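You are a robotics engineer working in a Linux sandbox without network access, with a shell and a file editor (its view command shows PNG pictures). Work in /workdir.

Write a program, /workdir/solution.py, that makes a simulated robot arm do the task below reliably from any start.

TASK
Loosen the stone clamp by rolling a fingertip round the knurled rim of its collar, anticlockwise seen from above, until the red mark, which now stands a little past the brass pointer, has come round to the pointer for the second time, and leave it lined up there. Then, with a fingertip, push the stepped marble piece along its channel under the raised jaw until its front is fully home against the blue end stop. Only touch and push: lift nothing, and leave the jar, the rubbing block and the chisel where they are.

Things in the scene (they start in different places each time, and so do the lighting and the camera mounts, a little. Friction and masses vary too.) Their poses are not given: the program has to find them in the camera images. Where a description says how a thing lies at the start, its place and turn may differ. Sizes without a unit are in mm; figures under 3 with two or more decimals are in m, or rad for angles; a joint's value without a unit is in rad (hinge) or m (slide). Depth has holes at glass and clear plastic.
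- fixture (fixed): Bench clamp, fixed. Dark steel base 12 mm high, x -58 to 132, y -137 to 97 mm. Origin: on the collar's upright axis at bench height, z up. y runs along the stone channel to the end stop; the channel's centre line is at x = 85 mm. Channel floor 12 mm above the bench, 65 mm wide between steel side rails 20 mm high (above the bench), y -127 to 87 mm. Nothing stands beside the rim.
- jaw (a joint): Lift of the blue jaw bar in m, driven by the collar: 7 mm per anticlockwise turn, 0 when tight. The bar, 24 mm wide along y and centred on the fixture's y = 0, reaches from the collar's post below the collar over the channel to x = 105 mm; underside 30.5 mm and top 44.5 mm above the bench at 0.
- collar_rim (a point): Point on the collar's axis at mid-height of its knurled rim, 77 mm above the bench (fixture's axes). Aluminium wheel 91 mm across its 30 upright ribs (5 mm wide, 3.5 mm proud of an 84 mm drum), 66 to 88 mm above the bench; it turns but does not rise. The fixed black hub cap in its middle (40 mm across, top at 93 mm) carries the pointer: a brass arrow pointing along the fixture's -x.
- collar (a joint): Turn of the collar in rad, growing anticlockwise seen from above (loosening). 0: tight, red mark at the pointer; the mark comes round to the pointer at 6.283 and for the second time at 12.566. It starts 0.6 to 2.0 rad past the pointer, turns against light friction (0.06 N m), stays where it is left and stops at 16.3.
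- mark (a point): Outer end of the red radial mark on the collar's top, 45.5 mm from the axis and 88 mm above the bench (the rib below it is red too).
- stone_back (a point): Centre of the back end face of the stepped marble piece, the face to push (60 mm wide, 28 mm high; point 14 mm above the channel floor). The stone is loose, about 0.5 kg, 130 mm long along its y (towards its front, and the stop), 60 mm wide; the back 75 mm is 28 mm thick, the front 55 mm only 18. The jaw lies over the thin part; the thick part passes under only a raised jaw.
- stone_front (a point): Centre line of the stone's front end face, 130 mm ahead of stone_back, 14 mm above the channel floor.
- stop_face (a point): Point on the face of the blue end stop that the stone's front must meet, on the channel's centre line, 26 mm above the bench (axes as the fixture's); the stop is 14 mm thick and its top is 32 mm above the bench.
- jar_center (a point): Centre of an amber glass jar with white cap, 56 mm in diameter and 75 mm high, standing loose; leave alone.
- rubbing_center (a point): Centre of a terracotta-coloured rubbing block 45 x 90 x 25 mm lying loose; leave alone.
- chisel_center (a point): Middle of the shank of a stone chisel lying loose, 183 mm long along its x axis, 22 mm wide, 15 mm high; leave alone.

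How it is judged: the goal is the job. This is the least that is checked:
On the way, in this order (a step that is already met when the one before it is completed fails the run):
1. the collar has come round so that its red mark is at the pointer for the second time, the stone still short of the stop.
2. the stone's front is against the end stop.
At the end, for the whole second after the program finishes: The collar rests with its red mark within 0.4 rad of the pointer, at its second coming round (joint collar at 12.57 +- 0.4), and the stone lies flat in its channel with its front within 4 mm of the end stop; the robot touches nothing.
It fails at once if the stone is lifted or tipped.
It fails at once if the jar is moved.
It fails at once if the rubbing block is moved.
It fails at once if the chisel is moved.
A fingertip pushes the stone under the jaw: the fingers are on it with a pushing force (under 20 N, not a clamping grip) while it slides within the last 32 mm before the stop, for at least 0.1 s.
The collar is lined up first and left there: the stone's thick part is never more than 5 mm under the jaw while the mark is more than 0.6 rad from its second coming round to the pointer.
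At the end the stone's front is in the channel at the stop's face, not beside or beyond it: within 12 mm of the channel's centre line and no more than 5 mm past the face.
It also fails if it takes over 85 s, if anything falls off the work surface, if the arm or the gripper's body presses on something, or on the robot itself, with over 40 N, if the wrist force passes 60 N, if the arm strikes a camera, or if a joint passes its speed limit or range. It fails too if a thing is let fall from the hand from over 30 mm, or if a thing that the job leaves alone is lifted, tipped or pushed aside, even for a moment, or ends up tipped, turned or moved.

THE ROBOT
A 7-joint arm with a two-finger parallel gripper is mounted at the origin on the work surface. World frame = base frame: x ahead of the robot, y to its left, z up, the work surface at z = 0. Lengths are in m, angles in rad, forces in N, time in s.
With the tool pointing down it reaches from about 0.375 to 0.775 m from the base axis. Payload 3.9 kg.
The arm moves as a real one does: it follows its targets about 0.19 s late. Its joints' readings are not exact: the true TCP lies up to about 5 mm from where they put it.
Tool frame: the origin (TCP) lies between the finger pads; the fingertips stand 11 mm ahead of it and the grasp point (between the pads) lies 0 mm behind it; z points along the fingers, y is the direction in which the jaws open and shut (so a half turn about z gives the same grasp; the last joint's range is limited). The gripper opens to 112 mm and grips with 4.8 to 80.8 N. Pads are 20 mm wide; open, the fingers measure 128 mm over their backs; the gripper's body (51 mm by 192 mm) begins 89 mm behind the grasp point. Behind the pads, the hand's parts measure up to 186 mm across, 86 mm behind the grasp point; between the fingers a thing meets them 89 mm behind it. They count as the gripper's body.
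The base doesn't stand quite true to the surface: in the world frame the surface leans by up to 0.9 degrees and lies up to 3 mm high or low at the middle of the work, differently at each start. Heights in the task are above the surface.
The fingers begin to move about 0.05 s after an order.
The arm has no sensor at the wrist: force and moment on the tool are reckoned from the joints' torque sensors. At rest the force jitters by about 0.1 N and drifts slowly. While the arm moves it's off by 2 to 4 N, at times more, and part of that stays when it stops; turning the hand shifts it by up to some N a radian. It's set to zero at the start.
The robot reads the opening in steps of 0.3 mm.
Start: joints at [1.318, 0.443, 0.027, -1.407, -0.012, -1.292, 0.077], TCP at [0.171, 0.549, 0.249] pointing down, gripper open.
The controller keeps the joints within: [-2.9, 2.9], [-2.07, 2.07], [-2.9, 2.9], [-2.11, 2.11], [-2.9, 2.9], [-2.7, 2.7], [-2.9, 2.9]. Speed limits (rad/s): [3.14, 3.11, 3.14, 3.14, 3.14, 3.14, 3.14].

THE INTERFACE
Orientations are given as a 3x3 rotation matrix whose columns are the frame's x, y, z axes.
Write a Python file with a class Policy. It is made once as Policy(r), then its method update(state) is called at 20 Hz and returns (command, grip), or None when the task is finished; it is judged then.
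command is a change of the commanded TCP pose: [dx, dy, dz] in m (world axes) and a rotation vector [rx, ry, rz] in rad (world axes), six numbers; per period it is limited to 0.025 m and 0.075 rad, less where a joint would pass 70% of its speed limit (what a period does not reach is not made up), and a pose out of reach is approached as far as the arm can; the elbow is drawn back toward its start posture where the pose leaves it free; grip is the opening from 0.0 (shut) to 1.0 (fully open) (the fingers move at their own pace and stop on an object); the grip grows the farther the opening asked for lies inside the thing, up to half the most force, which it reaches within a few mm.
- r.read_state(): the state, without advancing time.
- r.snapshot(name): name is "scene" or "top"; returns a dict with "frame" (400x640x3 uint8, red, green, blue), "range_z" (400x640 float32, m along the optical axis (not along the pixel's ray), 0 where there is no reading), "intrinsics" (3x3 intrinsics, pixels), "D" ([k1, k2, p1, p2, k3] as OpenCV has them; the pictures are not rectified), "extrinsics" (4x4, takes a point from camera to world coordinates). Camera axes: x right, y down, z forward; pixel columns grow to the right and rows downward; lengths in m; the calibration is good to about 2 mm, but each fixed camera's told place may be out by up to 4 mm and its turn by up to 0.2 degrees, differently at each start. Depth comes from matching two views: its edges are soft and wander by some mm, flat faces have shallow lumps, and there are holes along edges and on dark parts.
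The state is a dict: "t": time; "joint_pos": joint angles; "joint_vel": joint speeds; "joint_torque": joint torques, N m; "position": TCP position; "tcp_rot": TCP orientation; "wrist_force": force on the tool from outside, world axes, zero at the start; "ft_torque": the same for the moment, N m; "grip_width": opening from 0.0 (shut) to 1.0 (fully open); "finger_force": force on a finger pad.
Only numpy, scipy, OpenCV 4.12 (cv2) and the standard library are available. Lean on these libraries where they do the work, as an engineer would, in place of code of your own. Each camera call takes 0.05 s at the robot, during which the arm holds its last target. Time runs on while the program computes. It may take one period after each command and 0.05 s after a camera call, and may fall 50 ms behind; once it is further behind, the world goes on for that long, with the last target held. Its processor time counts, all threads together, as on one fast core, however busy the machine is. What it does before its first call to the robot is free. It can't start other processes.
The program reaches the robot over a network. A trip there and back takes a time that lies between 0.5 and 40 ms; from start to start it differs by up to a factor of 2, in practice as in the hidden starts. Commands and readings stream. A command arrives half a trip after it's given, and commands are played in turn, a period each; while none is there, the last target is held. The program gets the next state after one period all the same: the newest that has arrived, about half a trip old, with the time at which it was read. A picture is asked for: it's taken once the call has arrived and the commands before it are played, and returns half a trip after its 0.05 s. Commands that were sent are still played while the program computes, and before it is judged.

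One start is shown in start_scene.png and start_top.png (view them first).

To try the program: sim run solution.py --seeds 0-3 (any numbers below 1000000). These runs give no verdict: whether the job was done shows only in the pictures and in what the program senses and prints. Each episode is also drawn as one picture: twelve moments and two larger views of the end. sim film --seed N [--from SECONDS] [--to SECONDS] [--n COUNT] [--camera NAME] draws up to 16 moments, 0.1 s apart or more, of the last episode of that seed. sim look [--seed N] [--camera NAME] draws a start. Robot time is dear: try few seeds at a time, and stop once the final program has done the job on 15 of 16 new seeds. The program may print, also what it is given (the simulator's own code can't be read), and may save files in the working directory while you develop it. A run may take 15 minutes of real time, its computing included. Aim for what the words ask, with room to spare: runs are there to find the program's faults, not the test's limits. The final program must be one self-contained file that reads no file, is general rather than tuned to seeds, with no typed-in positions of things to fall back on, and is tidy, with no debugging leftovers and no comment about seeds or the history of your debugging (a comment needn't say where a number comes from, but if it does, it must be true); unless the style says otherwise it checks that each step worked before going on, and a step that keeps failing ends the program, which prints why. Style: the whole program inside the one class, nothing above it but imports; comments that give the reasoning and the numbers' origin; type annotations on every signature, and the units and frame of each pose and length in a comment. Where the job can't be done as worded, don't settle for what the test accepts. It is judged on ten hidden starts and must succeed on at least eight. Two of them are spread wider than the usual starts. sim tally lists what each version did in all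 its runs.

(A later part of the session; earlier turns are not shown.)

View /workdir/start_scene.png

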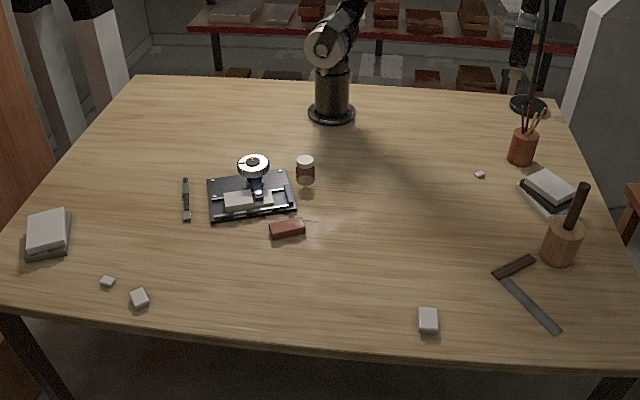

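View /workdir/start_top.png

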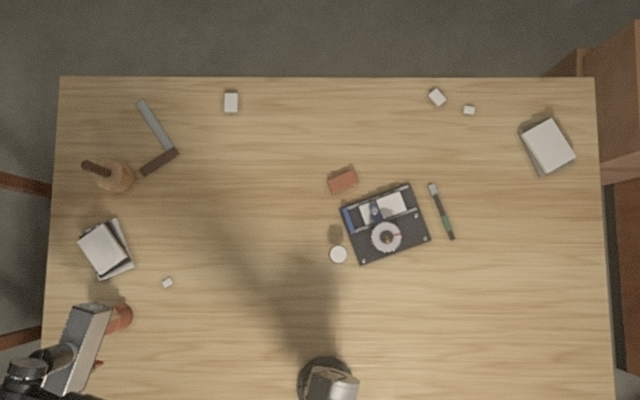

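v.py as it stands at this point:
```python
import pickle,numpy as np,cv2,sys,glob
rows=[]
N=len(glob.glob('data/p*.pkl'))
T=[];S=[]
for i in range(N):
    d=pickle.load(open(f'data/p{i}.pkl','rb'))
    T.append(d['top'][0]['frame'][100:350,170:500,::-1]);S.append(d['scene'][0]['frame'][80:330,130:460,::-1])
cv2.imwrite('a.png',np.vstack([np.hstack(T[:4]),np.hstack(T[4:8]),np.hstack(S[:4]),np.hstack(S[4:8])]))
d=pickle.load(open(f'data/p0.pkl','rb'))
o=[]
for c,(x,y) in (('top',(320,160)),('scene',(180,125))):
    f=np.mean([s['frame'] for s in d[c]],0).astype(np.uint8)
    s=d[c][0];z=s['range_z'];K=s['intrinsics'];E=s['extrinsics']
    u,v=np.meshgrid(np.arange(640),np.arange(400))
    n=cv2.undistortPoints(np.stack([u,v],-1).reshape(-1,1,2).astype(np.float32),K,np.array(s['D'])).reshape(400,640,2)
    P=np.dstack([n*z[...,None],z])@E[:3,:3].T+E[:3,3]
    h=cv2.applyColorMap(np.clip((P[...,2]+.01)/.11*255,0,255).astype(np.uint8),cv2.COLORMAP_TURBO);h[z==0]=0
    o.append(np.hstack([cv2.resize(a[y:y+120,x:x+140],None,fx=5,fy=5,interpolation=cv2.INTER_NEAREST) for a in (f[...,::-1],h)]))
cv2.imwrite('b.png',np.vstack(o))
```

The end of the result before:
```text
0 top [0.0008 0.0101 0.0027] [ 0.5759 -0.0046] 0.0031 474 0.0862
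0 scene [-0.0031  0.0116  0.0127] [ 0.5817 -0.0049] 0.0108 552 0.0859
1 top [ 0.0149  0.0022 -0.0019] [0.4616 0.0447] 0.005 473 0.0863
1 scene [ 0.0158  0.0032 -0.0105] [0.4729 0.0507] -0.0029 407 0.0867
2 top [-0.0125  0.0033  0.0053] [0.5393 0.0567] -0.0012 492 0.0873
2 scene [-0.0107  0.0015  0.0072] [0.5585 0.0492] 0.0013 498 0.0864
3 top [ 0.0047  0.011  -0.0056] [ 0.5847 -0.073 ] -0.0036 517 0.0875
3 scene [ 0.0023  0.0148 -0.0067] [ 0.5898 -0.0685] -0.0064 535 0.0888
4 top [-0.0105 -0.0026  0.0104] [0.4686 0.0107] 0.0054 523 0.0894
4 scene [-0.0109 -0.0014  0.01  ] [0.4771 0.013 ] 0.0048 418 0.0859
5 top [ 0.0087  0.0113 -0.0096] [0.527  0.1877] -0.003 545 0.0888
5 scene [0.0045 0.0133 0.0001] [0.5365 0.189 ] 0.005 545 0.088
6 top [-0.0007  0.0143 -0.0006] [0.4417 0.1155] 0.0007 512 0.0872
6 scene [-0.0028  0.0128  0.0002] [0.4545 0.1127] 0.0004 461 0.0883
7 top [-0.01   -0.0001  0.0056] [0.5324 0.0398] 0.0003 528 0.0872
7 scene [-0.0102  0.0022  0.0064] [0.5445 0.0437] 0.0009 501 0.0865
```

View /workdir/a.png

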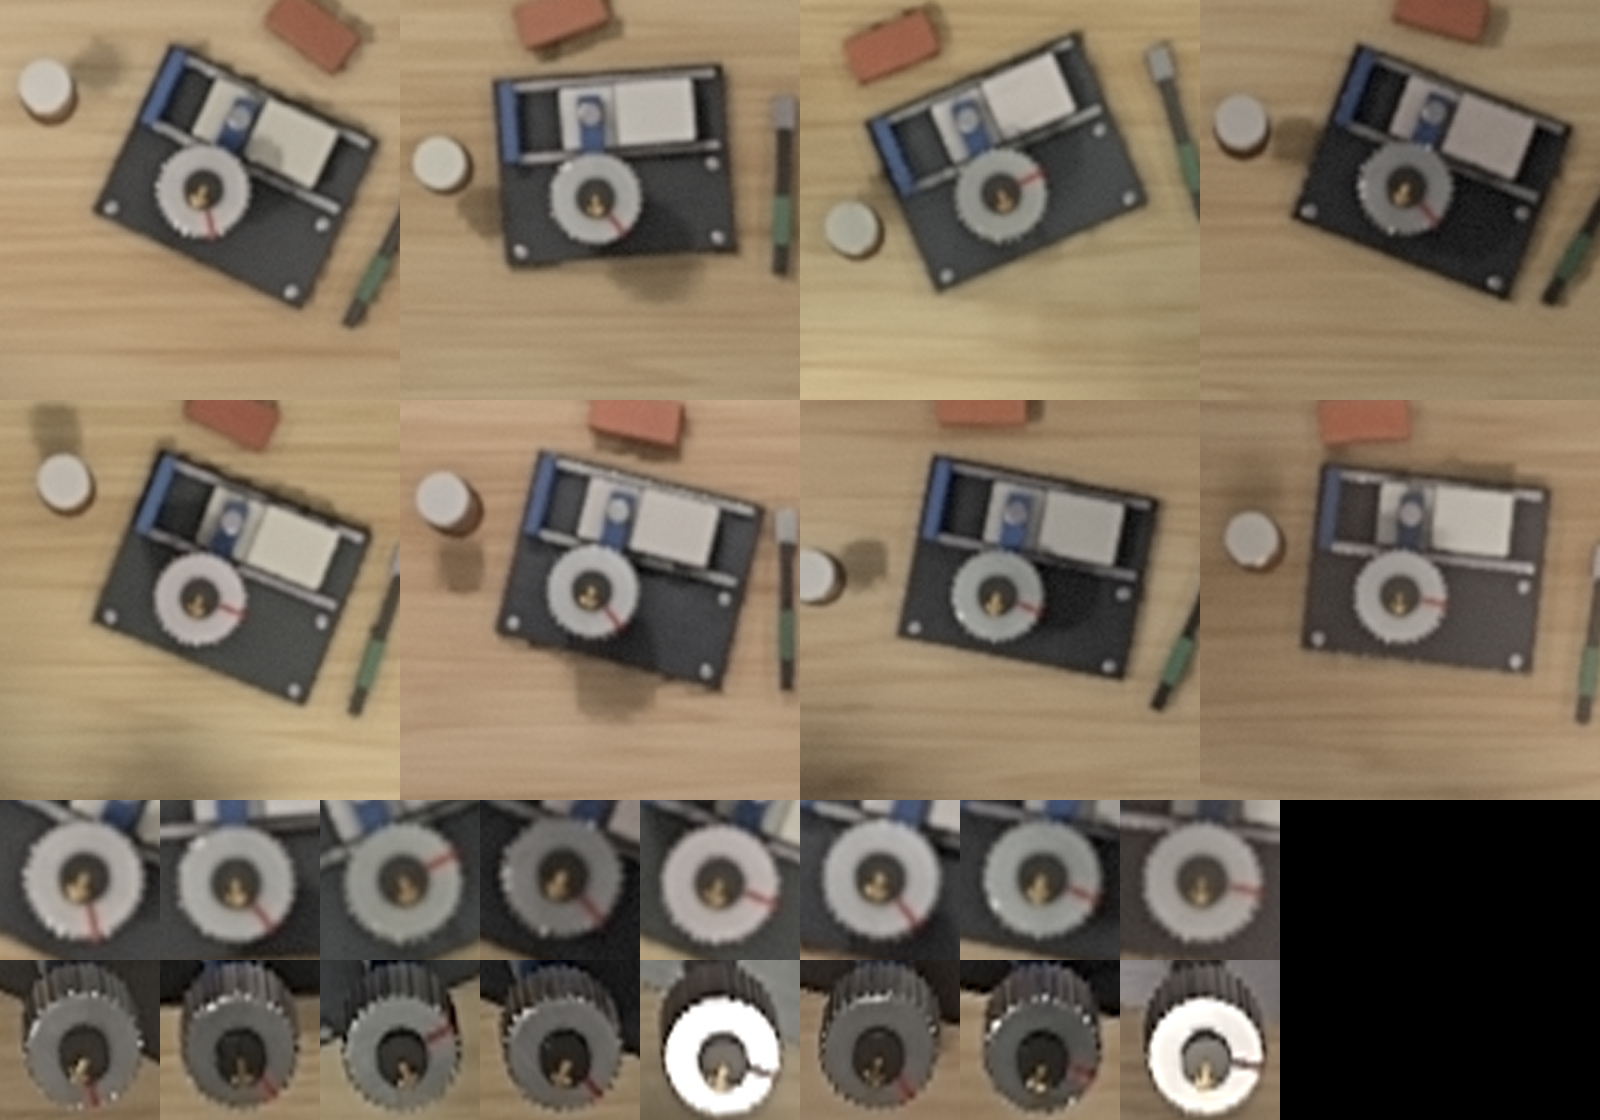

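```bash
cd /workdir; cat > head.py <<'E'
from typing import Any, Generator, Optional

import cv2
import numpy as np
from scipy import ndimage, optimize
from scipy.spatial.transform import Rotation


class Policy:
E
cat > vision.py <<'E'
    # ------------------------------------------------------------------ seeing

    def _photograph(self, count: int) -> dict:
        """Top-camera picture, averaged over `count` exposures to calm the noise."""
        shots = [self.robot.snapshot("top") for _ in range(count)]
        depths = np.array([s["range_z"] for s in shots])
        return dict(shots[0],
                    frame=np.mean([s["frame"] for s in shots], axis=0, dtype=np.float32),
                    range_z=depths.sum(0) / np.maximum((depths > 0).sum(0), 1))

    @staticmethod
    def _sample(shot: dict, points: np.ndarray, layer: str = "frame") -> np.ndarray:
        """The picture's values where `points` (n x m x 3, m, world) appear."""
        pose, matrix = shot["extrinsics"], shot["intrinsics"]
        local = (points - pose[:3, 3]) @ pose[:3, :3]
        pixels, _ = cv2.projectPoints(local.reshape(-1, 1, 3), np.zeros(3), np.zeros(3),
                                      matrix, np.asarray(shot["D"], float))
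        pixels = pixels.reshape(*points.shape[:2], 2).astype(np.float32)
        return cv2.remap(shot[layer], pixels, None, cv2.INTER_LINEAR)

    @staticmethod
    def _cloud(shot: dict) -> np.ndarray:
        """The depth picture as points (n x 3, m, world)."""
        rows, cols = np.nonzero(shot["range_z"])
        pixels = np.column_stack([cols, rows]).astype(np.float32)[:, None]
        rays = cv2.undistortPoints(pixels, shot["intrinsics"], np.asarray(shot["D"], float))[:, 0]
        local = np.column_stack([rays, np.ones(len(rays))]) * shot["range_z"][rows, cols, None]
        return local @ shot["extrinsics"][:3, :3].T + shot["extrinsics"][:3, 3]

    def _seen(self, x: Any, y: Any, height: Any) -> np.ndarray:
        """Fixture coordinates (m, broadcast together) to world points as the camera has them (m)."""
        return np.stack(np.broadcast_arrays(x, y, height), -1) @ self.axes.T + self.origin_seen

    def _set_fixture(self, centre: np.ndarray, yaw: float) -> None:
        """Stand the fixture on the bench plane, its collar's top at `centre` (xy, m, world), turned by `yaw` (rad)."""
        up = np.array([-self.bench[0], -self.bench[1], 1.0])
        up /= np.linalg.norm(up)
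        along = np.cross(up, [np.cos(yaw), np.sin(yaw), 0.0])
        along /= np.linalg.norm(along)
        self.yaw = yaw
        self.axes = np.column_stack([np.cross(along, up), along, up])
        foot = centre - self.COLLAR_TOP * up[:2]
        self.origin_seen = np.append(foot, self.bench[:2] @ foot + self.bench[2])

    def _find_fixture(self, shot: dict) -> None:
        """Find the bench plane and the fixture's pose: roughly by depth, then finely by colour edges."""
        points = self._cloud(shot)
        reach = np.hypot(points[:, 0], points[:, 1])
        points = points[(reach > 0.2) & (reach < 0.9) & (points[:, 0] > 0.1)]
        design = np.column_stack([points[:, :2], np.ones(len(points))])
        self.bench = np.zeros(3)  # z = a x + b y + c (m, world)
        for band in (0.025, 0.010, 0.006):
            flat = np.abs(points[:, 2] - design @ self.bench) < band
            self.bench = np.linalg.lstsq(design[flat], points[flat, 2], rcond=None)[0]
        height = points[:, 2] - design @ self.bench

        # The collar is the one thing that fills a 91 mm disc at 88 mm with nothing as high around it.
        cell = 0.004
        edges = np.arange(-0.9, 0.9, cell)
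        level = np.abs(height - self.COLLAR_TOP) < 0.010
        grids = [np.histogram2d(*points[chosen, :2].T, bins=(edges, edges))[0].astype(np.float32)
                 for chosen in (level, height > 0.065)]
        radius = np.hypot(*np.mgrid[-18:19, -18:19]) * cell
        score = (cv2.filter2D(grids[0], -1, np.float32(radius < 0.046))
                 - cv2.filter2D(grids[1], -1, np.float32((radius > 0.052) & (radius < 0.072))))
        centre = edges[list(np.unravel_index(score.argmax(), score.shape))] + cell / 2
        self._require(score.max() > 250, "no collar in the top picture")  # a whole collar gives some 500

        # Rough turn: the one whose model heights (base 12 mm, thick part of the stone 40 mm) fit best.
        offset = points[:, :2] - centre
        distance = np.linalg.norm(offset, axis=1)
        near = (distance > 0.055) & (distance < 0.19)
        turns = np.radians(np.arange(-180, 180, 3))[:, None]
        x = np.cos(turns) * offset[near, 0] + np.sin(turns) * offset[near, 1]
        y = np.cos(turns) * offset[near, 1] - np.sin(turns) * offset[near, 0]
        (x0, x1), (y0, y1) = self.BASE_X, self.BASE_Y
        model = 0.012 * ((x > x0) & (x < x1) & (y > y0) & (y < y1))
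        model += 0.028 * ((np.abs(x - self.CHANNEL_X) < 0.030) & (y > -0.090) & (y < 0.030))
        yaw = turns[np.minimum(np.abs(height[near] - model), 0.02).sum(1).argmin(), 0]

        # Fine centre: the pale ring of the collar's top, between the black hub and the dark base.
        angles = np.linspace(0, 2 * np.pi, 60, endpoint=False)
        radii = np.array([0.017, 0.023, 0.041, 0.047])[:, None]

        def ring_misfit(shift_mm: np.ndarray) -> float:
            """Minus the ring's contrast with the centre shifted by `shift_mm` (xy, mm, world)."""
            self._set_fixture(centre + shift_mm / 1000, yaw)
            ring = self._seen(radii * np.cos(angles), radii * np.sin(angles), self.COLLAR_TOP)
            blue = self._sample(shot, ring)[..., 2].mean(1)  # wood and brass are dark in blue
            return float(blue @ [0.5, -0.5, -1.0, 1.0])

        centre = centre + self._descend(ring_misfit, [3.0, 3.0]) / 1000

        # Fine turn: the base's outline, where the yellowish wood gives way to grey steel.
        share = np.linspace(0.05, 0.95, 40)
        gap = np.array([-0.003, 0.003])[:, None]
        xs, ys = x0 + share * (x1 - x0) + 0 * gap, y0 + share * (y1 - y0) + 0 * gap
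        outline_x = np.hstack([xs, xs, x0 - gap + 0 * share, x1 + gap + 0 * share])
        outline_y = np.hstack([y0 - gap + 0 * share, y1 + gap + 0 * share, ys, ys])

        def outline_misfit(change: np.ndarray) -> float:
            """Minus the outline's contrast after a `change` (mm along world x and y, degrees of turn)."""
            self._set_fixture(centre + change[:2] / 1000, yaw + np.radians(change[2]))
            colour = self._sample(shot, self._seen(outline_x, outline_y, 0.010))
            warmth = colour[..., 0] - colour[..., 2]
            return float((warmth[0] - warmth[1]).mean())

        yaw += np.radians(min(np.arange(-9, 10), key=lambda a: outline_misfit(np.array([0, 0, a]))))
        change = self._descend(outline_misfit, [2.0, 2.0, 1.0])
        self.dbg = (change, outline_misfit(change), score.max())
        self._require(np.linalg.norm(change[:2]) < 6 and outline_misfit(change) < -5,
                      "the base's outline does not fit round the collar")
        self._set_fixture(centre, yaw + np.radians(change[2]))

    @staticmethod
    def _descend(cost: Any, steps: list) -> np.ndarray:
        """Local minimum of `cost` near zero, searched with the given first step along each axis."""
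        simplex = np.vstack([np.zeros(len(steps)), np.diag(steps)])
        return optimize.minimize(cost, simplex[0], method="Nelder-Mead", options=dict(
            initial_simplex=simplex, xatol=0.05, fatol=0.05, maxfev=150)).x

    def _read_mark(self, shot: dict) -> Optional[float]:
        """The mark's angle past the pointer (rad, anticlockwise, 0 to 2 pi); None if it can't be seen."""
        angles = np.radians(np.arange(360))
        radii = np.linspace(0.026, 0.042, 7)[:, None]  # m, clear of the hub and its pointer
        # The pointer lies along the fixture's -x.
        ring = self._seen(-radii * np.cos(angles), -radii * np.sin(angles), self.COLLAR_TOP)
        red, green, _ = self._sample(shot, ring).mean(0).T
        redness = ndimage.gaussian_filter1d((red - green) / (red + green + 1), 2, mode="wrap")
        redness -= np.median(redness)
        peak = int(redness.argmax())
        elsewhere = np.roll(redness, -peak)[20:-20].max()
        self.dbg2 = (redness[peak], elsewhere)
        return float(angles[peak]) if redness[peak] > max(0.03, 2 * elsewhere) else None

    def _read_channel(self, shot: dict) -> tuple[float, float]:
        """Where the stone's back and the stop's face are along the channel (m, fixture y)."""
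        xs = self.CHANNEL_X + np.linspace(-0.022, 0.022, 12)[:, None]
        ys = np.arange(-0.135, 0.105, 0.0005)
        # The back is the edge from dark floor to pale marble, at the stone's top (40 mm up).
        grey = self._sample(shot, self._seen(xs, ys, 0.040)).mean((0, 2))
        rise = ndimage.gaussian_filter1d(grey, 3, order=1) * ((ys > -0.125) & (ys < -0.040))
        self._require(rise.max() > 1.5, "no stone in the channel")
        # The stop's face is half its 14 mm thickness before the middle of its blue top (32 mm up).
        red, _, blue = self._sample(shot, self._seen(xs, ys, 0.032)).mean(0).T
        blueness = (blue - red - np.median(blue - red)) * (ys > 0.040)
        self._require(blueness.max() > 10, "no blue stop in the channel")
        middle = np.average(ys, weights=np.maximum(blueness - blueness.max() / 2, 0))
        self.dbg3 = (rise.max(), blueness.max())
        return float(ys[rise.argmax()]), float(middle - 0.007)

E
cat > tv.py <<'E'
import pickle,glob,time
exec(open('head.py').read()+'''
    COLLAR_TOP=.088;BASE_X=(-.058,.132);BASE_Y=(-.137,.097);CHANNEL_X=.085
    def _require(s,c,m):
        if not c: print("FAIL",m)
'''+open('vision.py').read())
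np.set_printoptions(precision=4,suppress=True,legacy='1.25')
out=[]
for i in range(8):
    d=pickle.load(open(f'data/p{i}.pkl','rb'))
    p=Policy()
    class R:
        it=iter(d['top'])
        def snapshot(s,n): return next(s.it)
    p.robot=R();t=time.process_time();s=p._photograph(3);p._find_fixture(s);t=time.process_time()-t
    print(i,round(t,2),p.origin_seen,round(np.degrees(p.yaw),2),p.dbg,p._read_mark(s),p.dbg2,np.array(p._read_channel(s)),p.dbg3)
    g=np.arange(-160,160,.8)/1e3
    im=np.ascontiguousarray(p._sample(s,p._seen(-g[:,None],-g[None],.012)).astype(np.uint8))
    f=lambda x,y:(int((160-y)/.8),int((160-x)/.8))
    cv2.rectangle(im,f(-58,-137),f(132,97),(0,255,0),1);out.append(im)
cv2.imwrite('a.png',np.vstack([np.hstack(out[:4]),np.hstack(out[4:])])[...,::-1])
E
python3 tv.py
```

View /workdir/a.png

```text
0 0.79 [ 0.5765 -0.0063  0.003 ] -25.14 (array([ 0.95  , -1.8114, -0.138 ]), -20.5623722076416, 499.0) 0.6632251157578453 (0.101318054, 0.014922131) [-0.095   0.0737] (10.298868, 55.45573)
1 0.72 [0.4604 0.0482 0.005 ] 3.97 (array([ 0.1456, -1.0077, -0.0312]), -18.410974502563477, 482.0) 0.6108652381980153 (0.098155245, 0.015325379) [-0.1025  0.0738] (10.432492, 45.21414)
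2 0.7 [ 0.537   0.0546 -0.0014] 22.81 (array([ 0.9062, -0.6412, -0.1862]), -19.480083465576172, 515.0) 1.6755160819145565 (0.117668025, 0.019754747) [-0.103   0.0748] (9.698074, 46.865616)
3 0.67 [ 0.5875 -0.0729 -0.0036] -21.39 (array([ 1.2891, -1.9689,  0.6131]), -16.466541290283203, 532.0) 1.117010721276371 (0.1161363, 0.019517286) [-0.098   0.0739] (8.046593, 36.532665)
4 0.67 [0.4649 0.0111 0.0055] -22.37 (array([ 1.5748, -0.8808, -0.3659]), -20.813411712646484, 510.0) 1.6231562043547265 (0.08792217, 0.011443786) [-0.103   0.0737] (8.976807, 51.596596)
5 0.68 [ 0.529   0.1884 -0.0029] -14.02 (array([ 0.2088, -0.7454, -0.021 ]), -20.049760818481445, 556.0) 0.9075712110370514 (0.103771724, 0.014587903) [-0.096   0.0728] (9.873551, 43.310795)
6 0.71 [0.4428 0.1155 0.0007] -11.48 (array([ 0.556 , -1.3207,  0.5185]), -18.720821380615234, 546.0) 1.3962634015954636 (0.10637544, 0.017042799) [-0.1035  0.0734] (8.988369, 47.086582)
7 0.71 [0.5303 0.0382 0.0003] -6.7 (array([ 0.9503, -0.5129,  0.2955]), -15.056236267089844, 548.0) 1.5009831567151235 (0.09062487, 0.013205221) [-0.099   0.0746] (8.331013, 28.371449)
```

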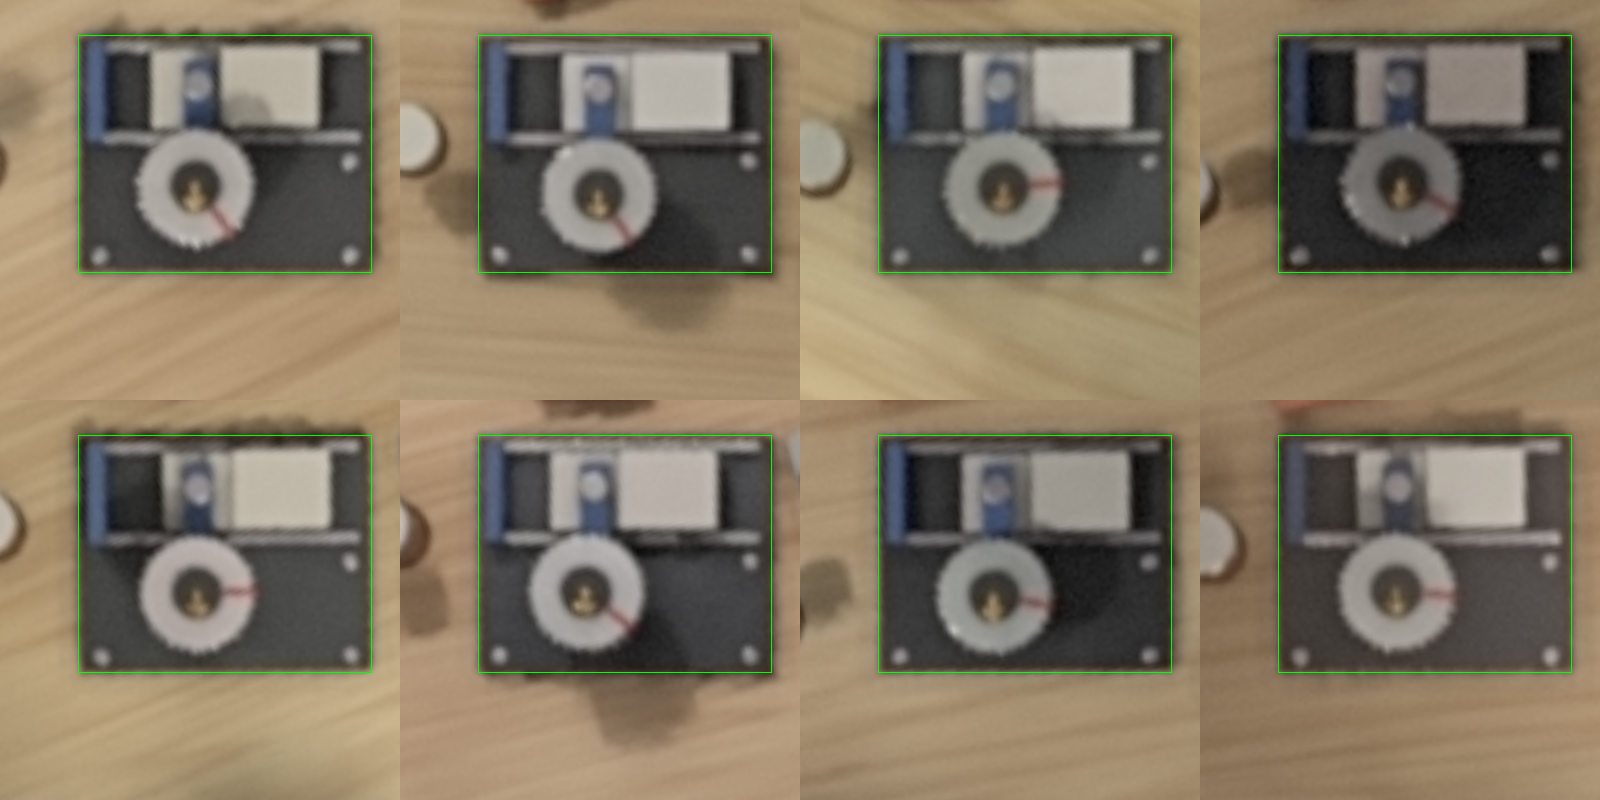

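```bash
cd /workdir; cat > e1_body.py <<'E'
    COLLAR_TOP=.088;BASE_X=(-.058,.132);BASE_Y=(-.137,.097);CHANNEL_X=.085
    def _require(s,c,m):
        if not c: print("FAIL",m)
    def __init__(s,r):
        s.robot=r; s.st=r.read_state(); s.cmd=s.st['position'].copy(); s.R=s.st['tcp_rot'].copy(); s.log=[]; s.tag='start'; s.pics=[]
        s.gen=s.run()
    def update(s,st):
        s.st=st
        try: c=next(s.gen)
        except StopIteration:
            import pickle; pickle.dump((s.log,s.pics,s.axes,s.origin_seen),open('/workdir/data/e.pkl','wb')); return None
        s.log.append(dict(st,cmd=s.cmd.copy(),tag=s.tag))
        return c,0.0
    def step(s,p,R=None):
        d=p-s.cmd; s.cmd=p.copy(); w=np.zeros(3)
        if R is not None: w=Rotation.from_matrix(R@s.R.T).as_rotvec(); s.R=R
        return np.r_[d,w]
    def move(s,p,v=.2,R=None):
        p0=s.cmd.copy(); R0=s.R; w=np.zeros(3) if R is None else Rotation.from_matrix(R@R0.T).as_rotvec()
        n=int(max(np.linalg.norm(p-p0)/v,np.linalg.norm(w)/.7,.3)*1.5*20)+1
        for i in range(1,n+1):
            u=i/n;u=u*u*(3-2*u)
            yield s.step(p0+(p-p0)*u,Rotation.from_rotvec(w*u).as_matrix()@R0)
    def wait(s,t):
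        for _ in range(int(t*20)): yield np.zeros(6)
    def F(s,x,y,z): return s._seen(x,y,z)
    def probe(s,d,v,dist,thr=6):
        h=[]
        for i in range(int(dist/v*20)):
            yield s.step(s.cmd+d*v/20)
            f=-s.st['wrist_force']@d; h.append(f)
            if i>14 and f-np.median(h[-10:-5])>thr: break
        yield from s.wait(.8)
    def run(s):
        shot=s._photograph(3); s._find_fixture(shot); print(s.origin_seen,s.yaw,s._read_mark(shot))
        R=s.axes@np.diag([1,-1,-1.])
        s.tag='go'
        yield from s.move(s.F(0,0,.16),.3,R); yield from s.wait(1)
        print('err',s.st['position']-s.cmd,Rotation.from_matrix(s.st['tcp_rot']@R.T).as_rotvec(),s.st['joint_pos'])
        s.pics.append((s.robot.snapshot('scene'),s.robot.snapshot('top')))
        s.tag='m';yield from s.move(s.F(.055,0,.135))
        s.tag='air'
        for i in range(170):
            a=i*.04
            yield s.step(s.F(.055*np.cos(a),.055*np.sin(a),.135))
        s.tag='m';yield from s.move(s.F(0,0,.122));yield from s.wait(.5)
        s.tag='z';yield from s.probe(-s.axes[:,2],.01,.035)
        s.tag='m';yield from s.move(s.F(0,0,.13))
        for k,a in enumerate([0,np.pi/2,np.pi,3*np.pi/2]):
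            c,n=np.cos(a),np.sin(a)
            s.tag='m';yield from s.move(s.F(.075*c,.075*n,.13));yield from s.move(s.F(.075*c,.075*n,.085));yield from s.wait(.3)
            s.tag='p%d'%k;yield from s.probe(-s.axes@[c,n,0],.01,.04)
            s.pics.append((s.robot.snapshot('scene'),s.robot.snapshot('top')))
            s.tag='m';yield from s.move(s.F(.075*c,.075*n,.085));yield from s.move(s.F(.075*c,.075*n,.13))

E
cat head.py e1_body.py vision.py > e1.py; sim run e1.py --seeds 1; python3 -c "import matplotlib; print(matplotlib.__version__)"; ls pics
```

```text
seed 1: ran (42.96 s, 0.09 s of it while the program computed)
  peaks (forces smoothed over 0.04 s; joint_speed as a share of its limit): {'wrist_N': 14.75, 'joint_speed': 0.17}
  printed:
    [ 0.53702075  0.05464202 -0.00135279] 0.3981767745293809 1.6755160819145565
    err [-0.00036513  0.00029836  0.00053434] [2.17910083e-04 1.17774496e-03 1.64251250e-05] [ 0.28449251  0.50364751 -0.16759145 -1.58888793  0.09774765 -1.07003081
     -0.30896467]
seed 1 drawn, picture: /workdir/pics/film_9_1.png
1 run
film_9_1.png
Traceback (most recent call last):
  File "<string>", line 1, in <module>
    import matplotlib; print(matplotlib.__version__)
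    ^^^^^^^^^^^^^^^^^
ModuleNotFoundError: No module named 'matplotlib'
```

```bash
cd /workdir; cat > pl.py <<'E'
import numpy as np,cv2
def plot(panels,fn='a.png',W=1500,H=230):
    ims=[];cols=[(0,0,220),(0,150,0),(220,0,0),(0,0,0),(200,0,200)]
    for name,t,ys in panels:
        im=np.full((H,W,3),255,np.uint8);ys=np.array(ys,float).reshape(len(ys),-1);lo,hi=np.nanmin(ys),np.nanmax(ys)+1e-9
        X=lambda t_:60+(t_-t[0])/(t[-1]-t[0])*(W-70);Y=lambda y:H-20-(y-lo)/(hi-lo)*(H-35)
        for y in np.linspace(lo,hi,6): cv2.line(im,(60,int(Y(y))),(W,int(Y(y))),(225,)*3);cv2.putText(im,'%.1f'%y,(2,int(Y(y))+4),0,.4,(0,0,0))
        for x in np.linspace(t[0],t[-1],15): cv2.line(im,(int(X(x)),0),(int(X(x)),H-20),(225,)*3);cv2.putText(im,'%.1f'%x,(int(X(x))-12,H-5),0,.4,(0,0,0))
        for y,c in zip(ys,cols): cv2.polylines(im,[np.c_[X(t),Y(y)].astype(np.int32)],False,c,1,cv2.LINE_AA)
        cv2.putText(im,name,(70,12),0,.5,(0,0,0));ims.append(im)
    cv2.imwrite(fn,np.vstack(ims))
E
cat > a1.py <<'E'
import pickle,numpy as np,cv2
from pl import plot
np.set_printoptions(precision=2,suppress=True,linewidth=150)
log,pics,A,o=pickle.load(open('data/e.pkl','rb'))
g=lambda k:np.array([l[k] for l in log])
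t=g('t');P=(g('position')-o)@A*1e3;C=(g('cmd')-o)@A*1e3;F=g('wrist_force')@A;tag=g('tag')
plot([('F',t,F.T),('P',t,P.T.clip(-100,170)),('C-P',t,(C-P).T.clip(-15,15)),('ff',t,[g('finger_force')]),('T',t,g('ft_torque').T*10)])
for k in ['z','p0','p1','p2','p3']:
    i=np.nonzero(tag==k)[0];print(k)
    for j in list(i[-25:-8])+[i[-1]]: print(round(t[j],2),C[j],P[j],F[j],round(log[j]['finger_force'],2),round(log[j]['grip_width'],4))
cv2.imwrite('b.png',np.vstack([np.hstack([cv2.resize(p[0]['frame'][40:260,250:430,::-1],None,fx=1.8,fy=1.8) for p in pics]),np.hstack([cv2.resize(p[1]['frame'][100:320,210:390,::-1],None,fx=1.8,fy=1.8) for p in pics])]))
E
python3 a1.py
```

View /workdir/a.png

View /workdir/b.png

View /workdir/pics/film_9_1.png

```text
z
16.3 [ -0.   0. 104.] [  0.19  -0.05 106.97] [-2.8   1.8   0.81] 0.0 0.0047
16.35 [ -0.    0.  103.5] [  0.18  -0.06 106.46] [-2.88  0.84  0.62] 0.0 0.0047
16.4 [ -0.   0. 103.] [  0.18  -0.07 105.96] [-3.21  0.6   0.69] 0.0 0.0047
16.45 [ -0.    0.  102.5] [  0.18  -0.08 105.46] [-2.33  0.81  0.92] 0.0 0.0047
16.5 [ -0.   0. 102.] [  0.17  -0.09 104.96] [-2.61  1.04  0.59] 0.0 0.0047
16.55 [ -0.    0.  101.5] [  0.17  -0.11 104.46] [-2.56  1.55  1.19] 0.0 0.0047
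16.6 [ -0.   0. 101.] [  0.16  -0.12 103.96] [-2.43  1.65  1.27] 0.0 0.0047
16.65 [ -0.    0.  100.5] [  0.16  -0.13 103.46] [-2.44  2.08  1.34] 0.0 0.0047
16.7 [ -0.   0. 100.] [  0.16  -0.14 102.96] [-3.34  1.59  1.65] 0.0 0.0047
16.75 [ -0.   0. 100.] [  0.16  -0.15 102.56] [-4.39  3.06 10.61] 4.36 0.0047
16.8 [ -0.   0. 100.] [  0.15  -0.16 102.54] [-4.6   3.61 13.91] 6.28 0.0047
16.85 [ -0.   0. 100.] [  0.16  -0.16 102.54] [-4.76  3.96 13.78] 6.03 0.0047
16.9 [ -0.   0. 100.] [  0.17  -0.16 102.54] [-5.5   4.23 14.62] 6.58 0.0047
16.95 [ -0.   0. 100.] [  0.16  -0.16 102.54] [-5.8   4.21 14.64] 6.58 0.0047
17.0 [ -0.   0. 100.] [  0.16  -0.16 102.54] [-5.7   4.34 14.76] 6.57 0.0047
17.05 [ -0.   0. 100.] [  0.16  -0.16 102.53] [-6.55  4.55 15.61] 6.97 0.0047
17.1 [ -0.   0. 100.] [  0.17  -0.16 102.54] [-6.54  4.66 15.57] 6.99 0.0047
17.5 [ -0.   0. 100.] [  0.17  -0.16 102.53] [-6.49  4.6  15.46] 6.98 0.0047
p0
21.45 [54.5  0.  85. ] [57.1   0.21 85.64] [-0.99  1.07  0.23] 0.0 0.0047
21.5 [54.  0. 85.] [56.6   0.21 85.64] [-1.29  1.62  0.73] 0.0 0.0047
21.55 [53.5  0.  85. ] [56.1   0.21 85.64] [-0.09  1.33  0.7 ] 0.0 0.0047
21.6 [53.  0. 85.] [55.6   0.21 85.64] [-0.18  0.64  0.66] 0.0 0.0047
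21.65 [52.5  0.  85. ] [55.1   0.21 85.64] [-0.93  1.03  0.48] 0.0 0.0047
21.7 [52.  0. 85.] [54.84  0.22 85.67] [-0.2   0.94  0.22] 0.67 0.0047
21.75 [51.5  0.  85. ] [54.78  0.24 85.72] [ 1.3   0.87 -0.77] 1.15 0.0047
21.8 [51.  0. 85.] [54.71  0.25 85.76] [ 3.07  0.63 -1.43] 1.81 0.0047
21.85 [50.5  0.  85. ] [54.65  0.26 85.79] [ 4.55  0.9  -2.06] 2.57 0.0047
21.9 [50.5  0.  85. ] [54.58  0.28 85.83] [ 5.77  0.58 -2.82] 3.37 0.0047
21.95 [50.5  0.  85. ] [54.54  0.29 85.86] [ 6.3   0.15 -4.23] 3.86 0.0047
22.0 [50.5  0.  85. ] [54.5   0.3  85.89] [ 7.17 -0.01 -5.18] 4.3 0.0047
22.05 [50.5  0.  85. ] [54.48  0.3  85.92] [ 7.97 -0.24 -5.91] 4.59 0.0047
22.1 [50.5  0.  85. ] [54.46  0.31 85.93] [ 8.43 -0.11 -5.93] 4.77 0.0047
22.15 [50.5  0.  85. ] [54.46  0.31 85.93] [ 8.51 -0.17 -5.89] 4.86 0.0047
22.2 [50.5  0.  85. ] [54.45  0.31 85.93] [ 8.56 -0.34 -5.88] 4.91 0.0047
22.25 [50.5  0.  85. ] [54.45  0.31 85.93] [ 8.78 -0.26 -5.94] 4.94 0.0047
22.65 [50.5  0.  85. ] [54.45  0.31 85.93] [ 8.71 -0.26 -5.95] 4.99 0.0047
p1
28.22 [ 0.  46.5 85. ] [ 0.26 49.05 85.63] [-0.12  0.98 -1.37] 0.0 0.0047
28.28 [ 0. 46. 85.] [ 0.27 48.55 85.63] [-0.6   0.82 -0.5 ] 0.0 0.0047
28.32 [ 0.  45.5 85. ] [ 0.27 48.05 85.63] [-0.3   0.8  -0.87] 0.0 0.0047
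28.38 [ 0. 45. 85.] [ 0.27 47.55 85.63] [-0.49  0.32 -0.53] 0.0 0.0047
28.42 [ 0.  44.5 85. ] [ 0.26 47.05 85.63] [-1.42  0.21 -0.31] 0.0 0.0047
28.48 [ 0. 44. 85.] [ 0.27 46.55 85.63] [-1.16  0.23  0.2 ] 0.0 0.0047
28.52 [ 0.  43.5 85. ] [ 0.26 46.24 85.61] [-1.3   2.94  0.07] 1.04 0.0047
28.58 [ 0. 43. 85.] [ 0.27 46.17 85.6 ] [-1.41  4.3   0.81] 1.86 0.0047
28.62 [ 0.  42.5 85. ] [ 0.26 46.09 85.6 ] [-1.31  6.33  0.92] 2.92 0.0047
28.68 [ 0.  42.5 85. ] [ 0.26 46.04 85.6 ] [-1.38  8.3   1.35] 3.87 0.0047
28.72 [ 0.  42.5 85. ] [ 0.26 46.   85.59] [-1.46 10.14  1.56] 4.63 0.0047
28.78 [ 0.  42.5 85. ] [ 0.26 45.97 85.6 ] [-1.44 10.93  1.98] 5.29 0.0047
28.82 [ 0.  42.5 85. ] [ 0.26 45.95 85.6 ] [-1.34 11.8   2.3 ] 5.66 0.0047
28.88 [ 0.  42.5 85. ] [ 0.26 45.95 85.6 ] [-1.44 12.39  2.24] 5.83 0.0047
28.92 [ 0.  42.5 85. ] [ 0.26 45.94 85.6 ] [-1.33 12.53  2.21] 5.88 0.0047
28.98 [ 0.  42.5 85. ] [ 0.26 45.94 85.6 ] [-1.26 12.46  2.38] 5.88 0.0047
29.02 [ 0.  42.5 85. ] [ 0.26 45.94 85.6 ] [-1.16 12.66  2.37] 5.86 0.0047
29.42 [ 0.  42.5 85. ] [ 0.27 45.95 85.59] [-1.42 12.26  2.56] 5.69 0.0047
p2
33.95 [-57.   0.  85.] [-59.29  -0.42  85.63] [-3.12  1.21 -0.4 ] 0.0 0.0047
34.0 [-56.5   0.   85. ] [-58.8   -0.45  85.63] [-2.25 -0.01 -0.55] 0.0 0.0047
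34.05 [-56.   0.  85.] [-58.31  -0.47  85.63] [-2.11  0.19 -0.63] 0.0 0.0047
34.1 [-55.5   0.   85. ] [-57.81  -0.49  85.63] [-2.1   0.69 -0.25] 0.0 0.0047
34.15 [-55.   0.  85.] [-57.32  -0.51  85.63] [-1.95  1.17 -0.49] 0.0 0.0047
34.2 [-54.5   0.   85. ] [-56.82  -0.53  85.63] [-2.33  1.14  0.08] 0.0 0.0047
34.25 [-54.   0.  85.] [-56.45  -0.53  85.62] [-3.5   0.64  0.65] 0.72 0.0047
34.3 [-53.5   0.   85. ] [-56.41  -0.52  85.58] [-4.81  0.15  2.19] 1.15 0.0047
34.35 [-53.   0.  85.] [-56.36  -0.5   85.58] [-6.38 -0.83  3.3 ] 1.95 0.0047
34.4 [-53.   0.  85.] [-56.31  -0.49  85.57] [-8.37 -0.48  4.31] 2.75 0.0047
34.45 [-53.   0.  85.] [-56.27  -0.47  85.56] [-9.86 -0.53  5.92] 3.44 0.0047
34.5 [-53.   0.  85.] [-56.24  -0.47  85.55] [-10.56  -0.55   6.78] 3.88 0.0047
34.55 [-53.   0.  85.] [-56.23  -0.48  85.55] [-11.32   0.07   7.63] 4.15 0.0047
34.6 [-53.   0.  85.] [-56.22  -0.48  85.55] [-11.5    0.19   8.15] 4.3 0.0047
34.65 [-53.   0.  85.] [-56.22  -0.49  85.55] [-11.64   0.23   8.45] 4.37 0.0047
34.7 [-53.   0.  85.] [-56.21  -0.49  85.55] [-11.78   0.36   8.17] 4.4 0.0047
34.75 [-53.   0.  85.] [-56.21  -0.49  85.55] [-11.82   0.41   7.92] 4.41 0.0047
35.15 [-53.   0.  85.] [-56.2   -0.36  85.55] [-12.33  -0.61   8.87] 4.73 0.0047
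p3
39.28 [ -0. -61.  85.] [  0.26 -63.09  85.59] [-1.66  0.85 -0.06] 0.0 0.0047
39.33 [ -0.  -60.5  85. ] [  0.26 -62.59  85.6 ] [-0.88  0.99  0.04] 0.0 0.0047
39.38 [ -0. -60.  85.] [  0.26 -62.1   85.61] [-1.08  0.83  0.16] 0.0 0.0047
39.42 [ -0.  -59.5  85. ] [  0.26 -61.6   85.62] [-2.24  0.59 -0.16] 0.0 0.0047
39.48 [ -0. -59.  85.] [  0.26 -61.1   85.62] [-2.29  1.24 -0.08] 0.0 0.0047
39.52 [ -0.  -58.5  85. ] [  0.27 -60.62  85.63] [-1.78  0.59  0.46] 0.25 0.0047
39.58 [ -0. -58.  85.] [  0.28 -60.49  85.67] [-1.78 -0.99 -0.29] 1.03 0.0047
39.62 [ -0.  -57.5  85. ] [  0.27 -60.41  85.7 ] [-1.63 -2.67 -0.76] 1.82 0.0047
39.67 [ -0. -57.  85.] [  0.27 -60.35  85.71] [-1.84 -4.21 -1.35] 2.65 0.0047
39.72 [ -0. -57.  85.] [  0.27 -60.29  85.73] [-1.62 -6.08 -2.25] 3.5 0.0047
39.78 [ -0. -57.  85.] [  0.27 -60.25  85.75] [-1.71 -7.27 -2.95] 4.11 0.0047
39.83 [ -0. -57.  85.] [  0.27 -60.22  85.76] [-1.69 -8.31 -3.83] 4.64 0.0047
39.88 [ -0. -57.  85.] [  0.26 -60.2   85.77] [-2.23 -8.71 -4.08] 4.9 0.0047
39.92 [ -0. -57.  85.] [  0.26 -60.2   85.78] [-1.84 -8.97 -4.1 ] 4.97 0.0047
39.98 [ -0. -57.  85.] [  0.25 -60.2   85.78] [-1.8  -8.97 -4.07] 4.94 0.0047
40.02 [ -0. -57.  85.] [  0.25 -60.2   85.78] [-1.56 -8.88 -4.23] 4.88 0.0047
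40.08 [ -0. -57.  85.] [  0.24 -60.21  85.78] [-1.53 -8.77 -4.33] 4.82 0.0047
40.48 [ -0. -57.  85.] [  0.22 -60.23  85.8 ] [-1.05 -7.48 -4.71] 4.33 0.0047
```

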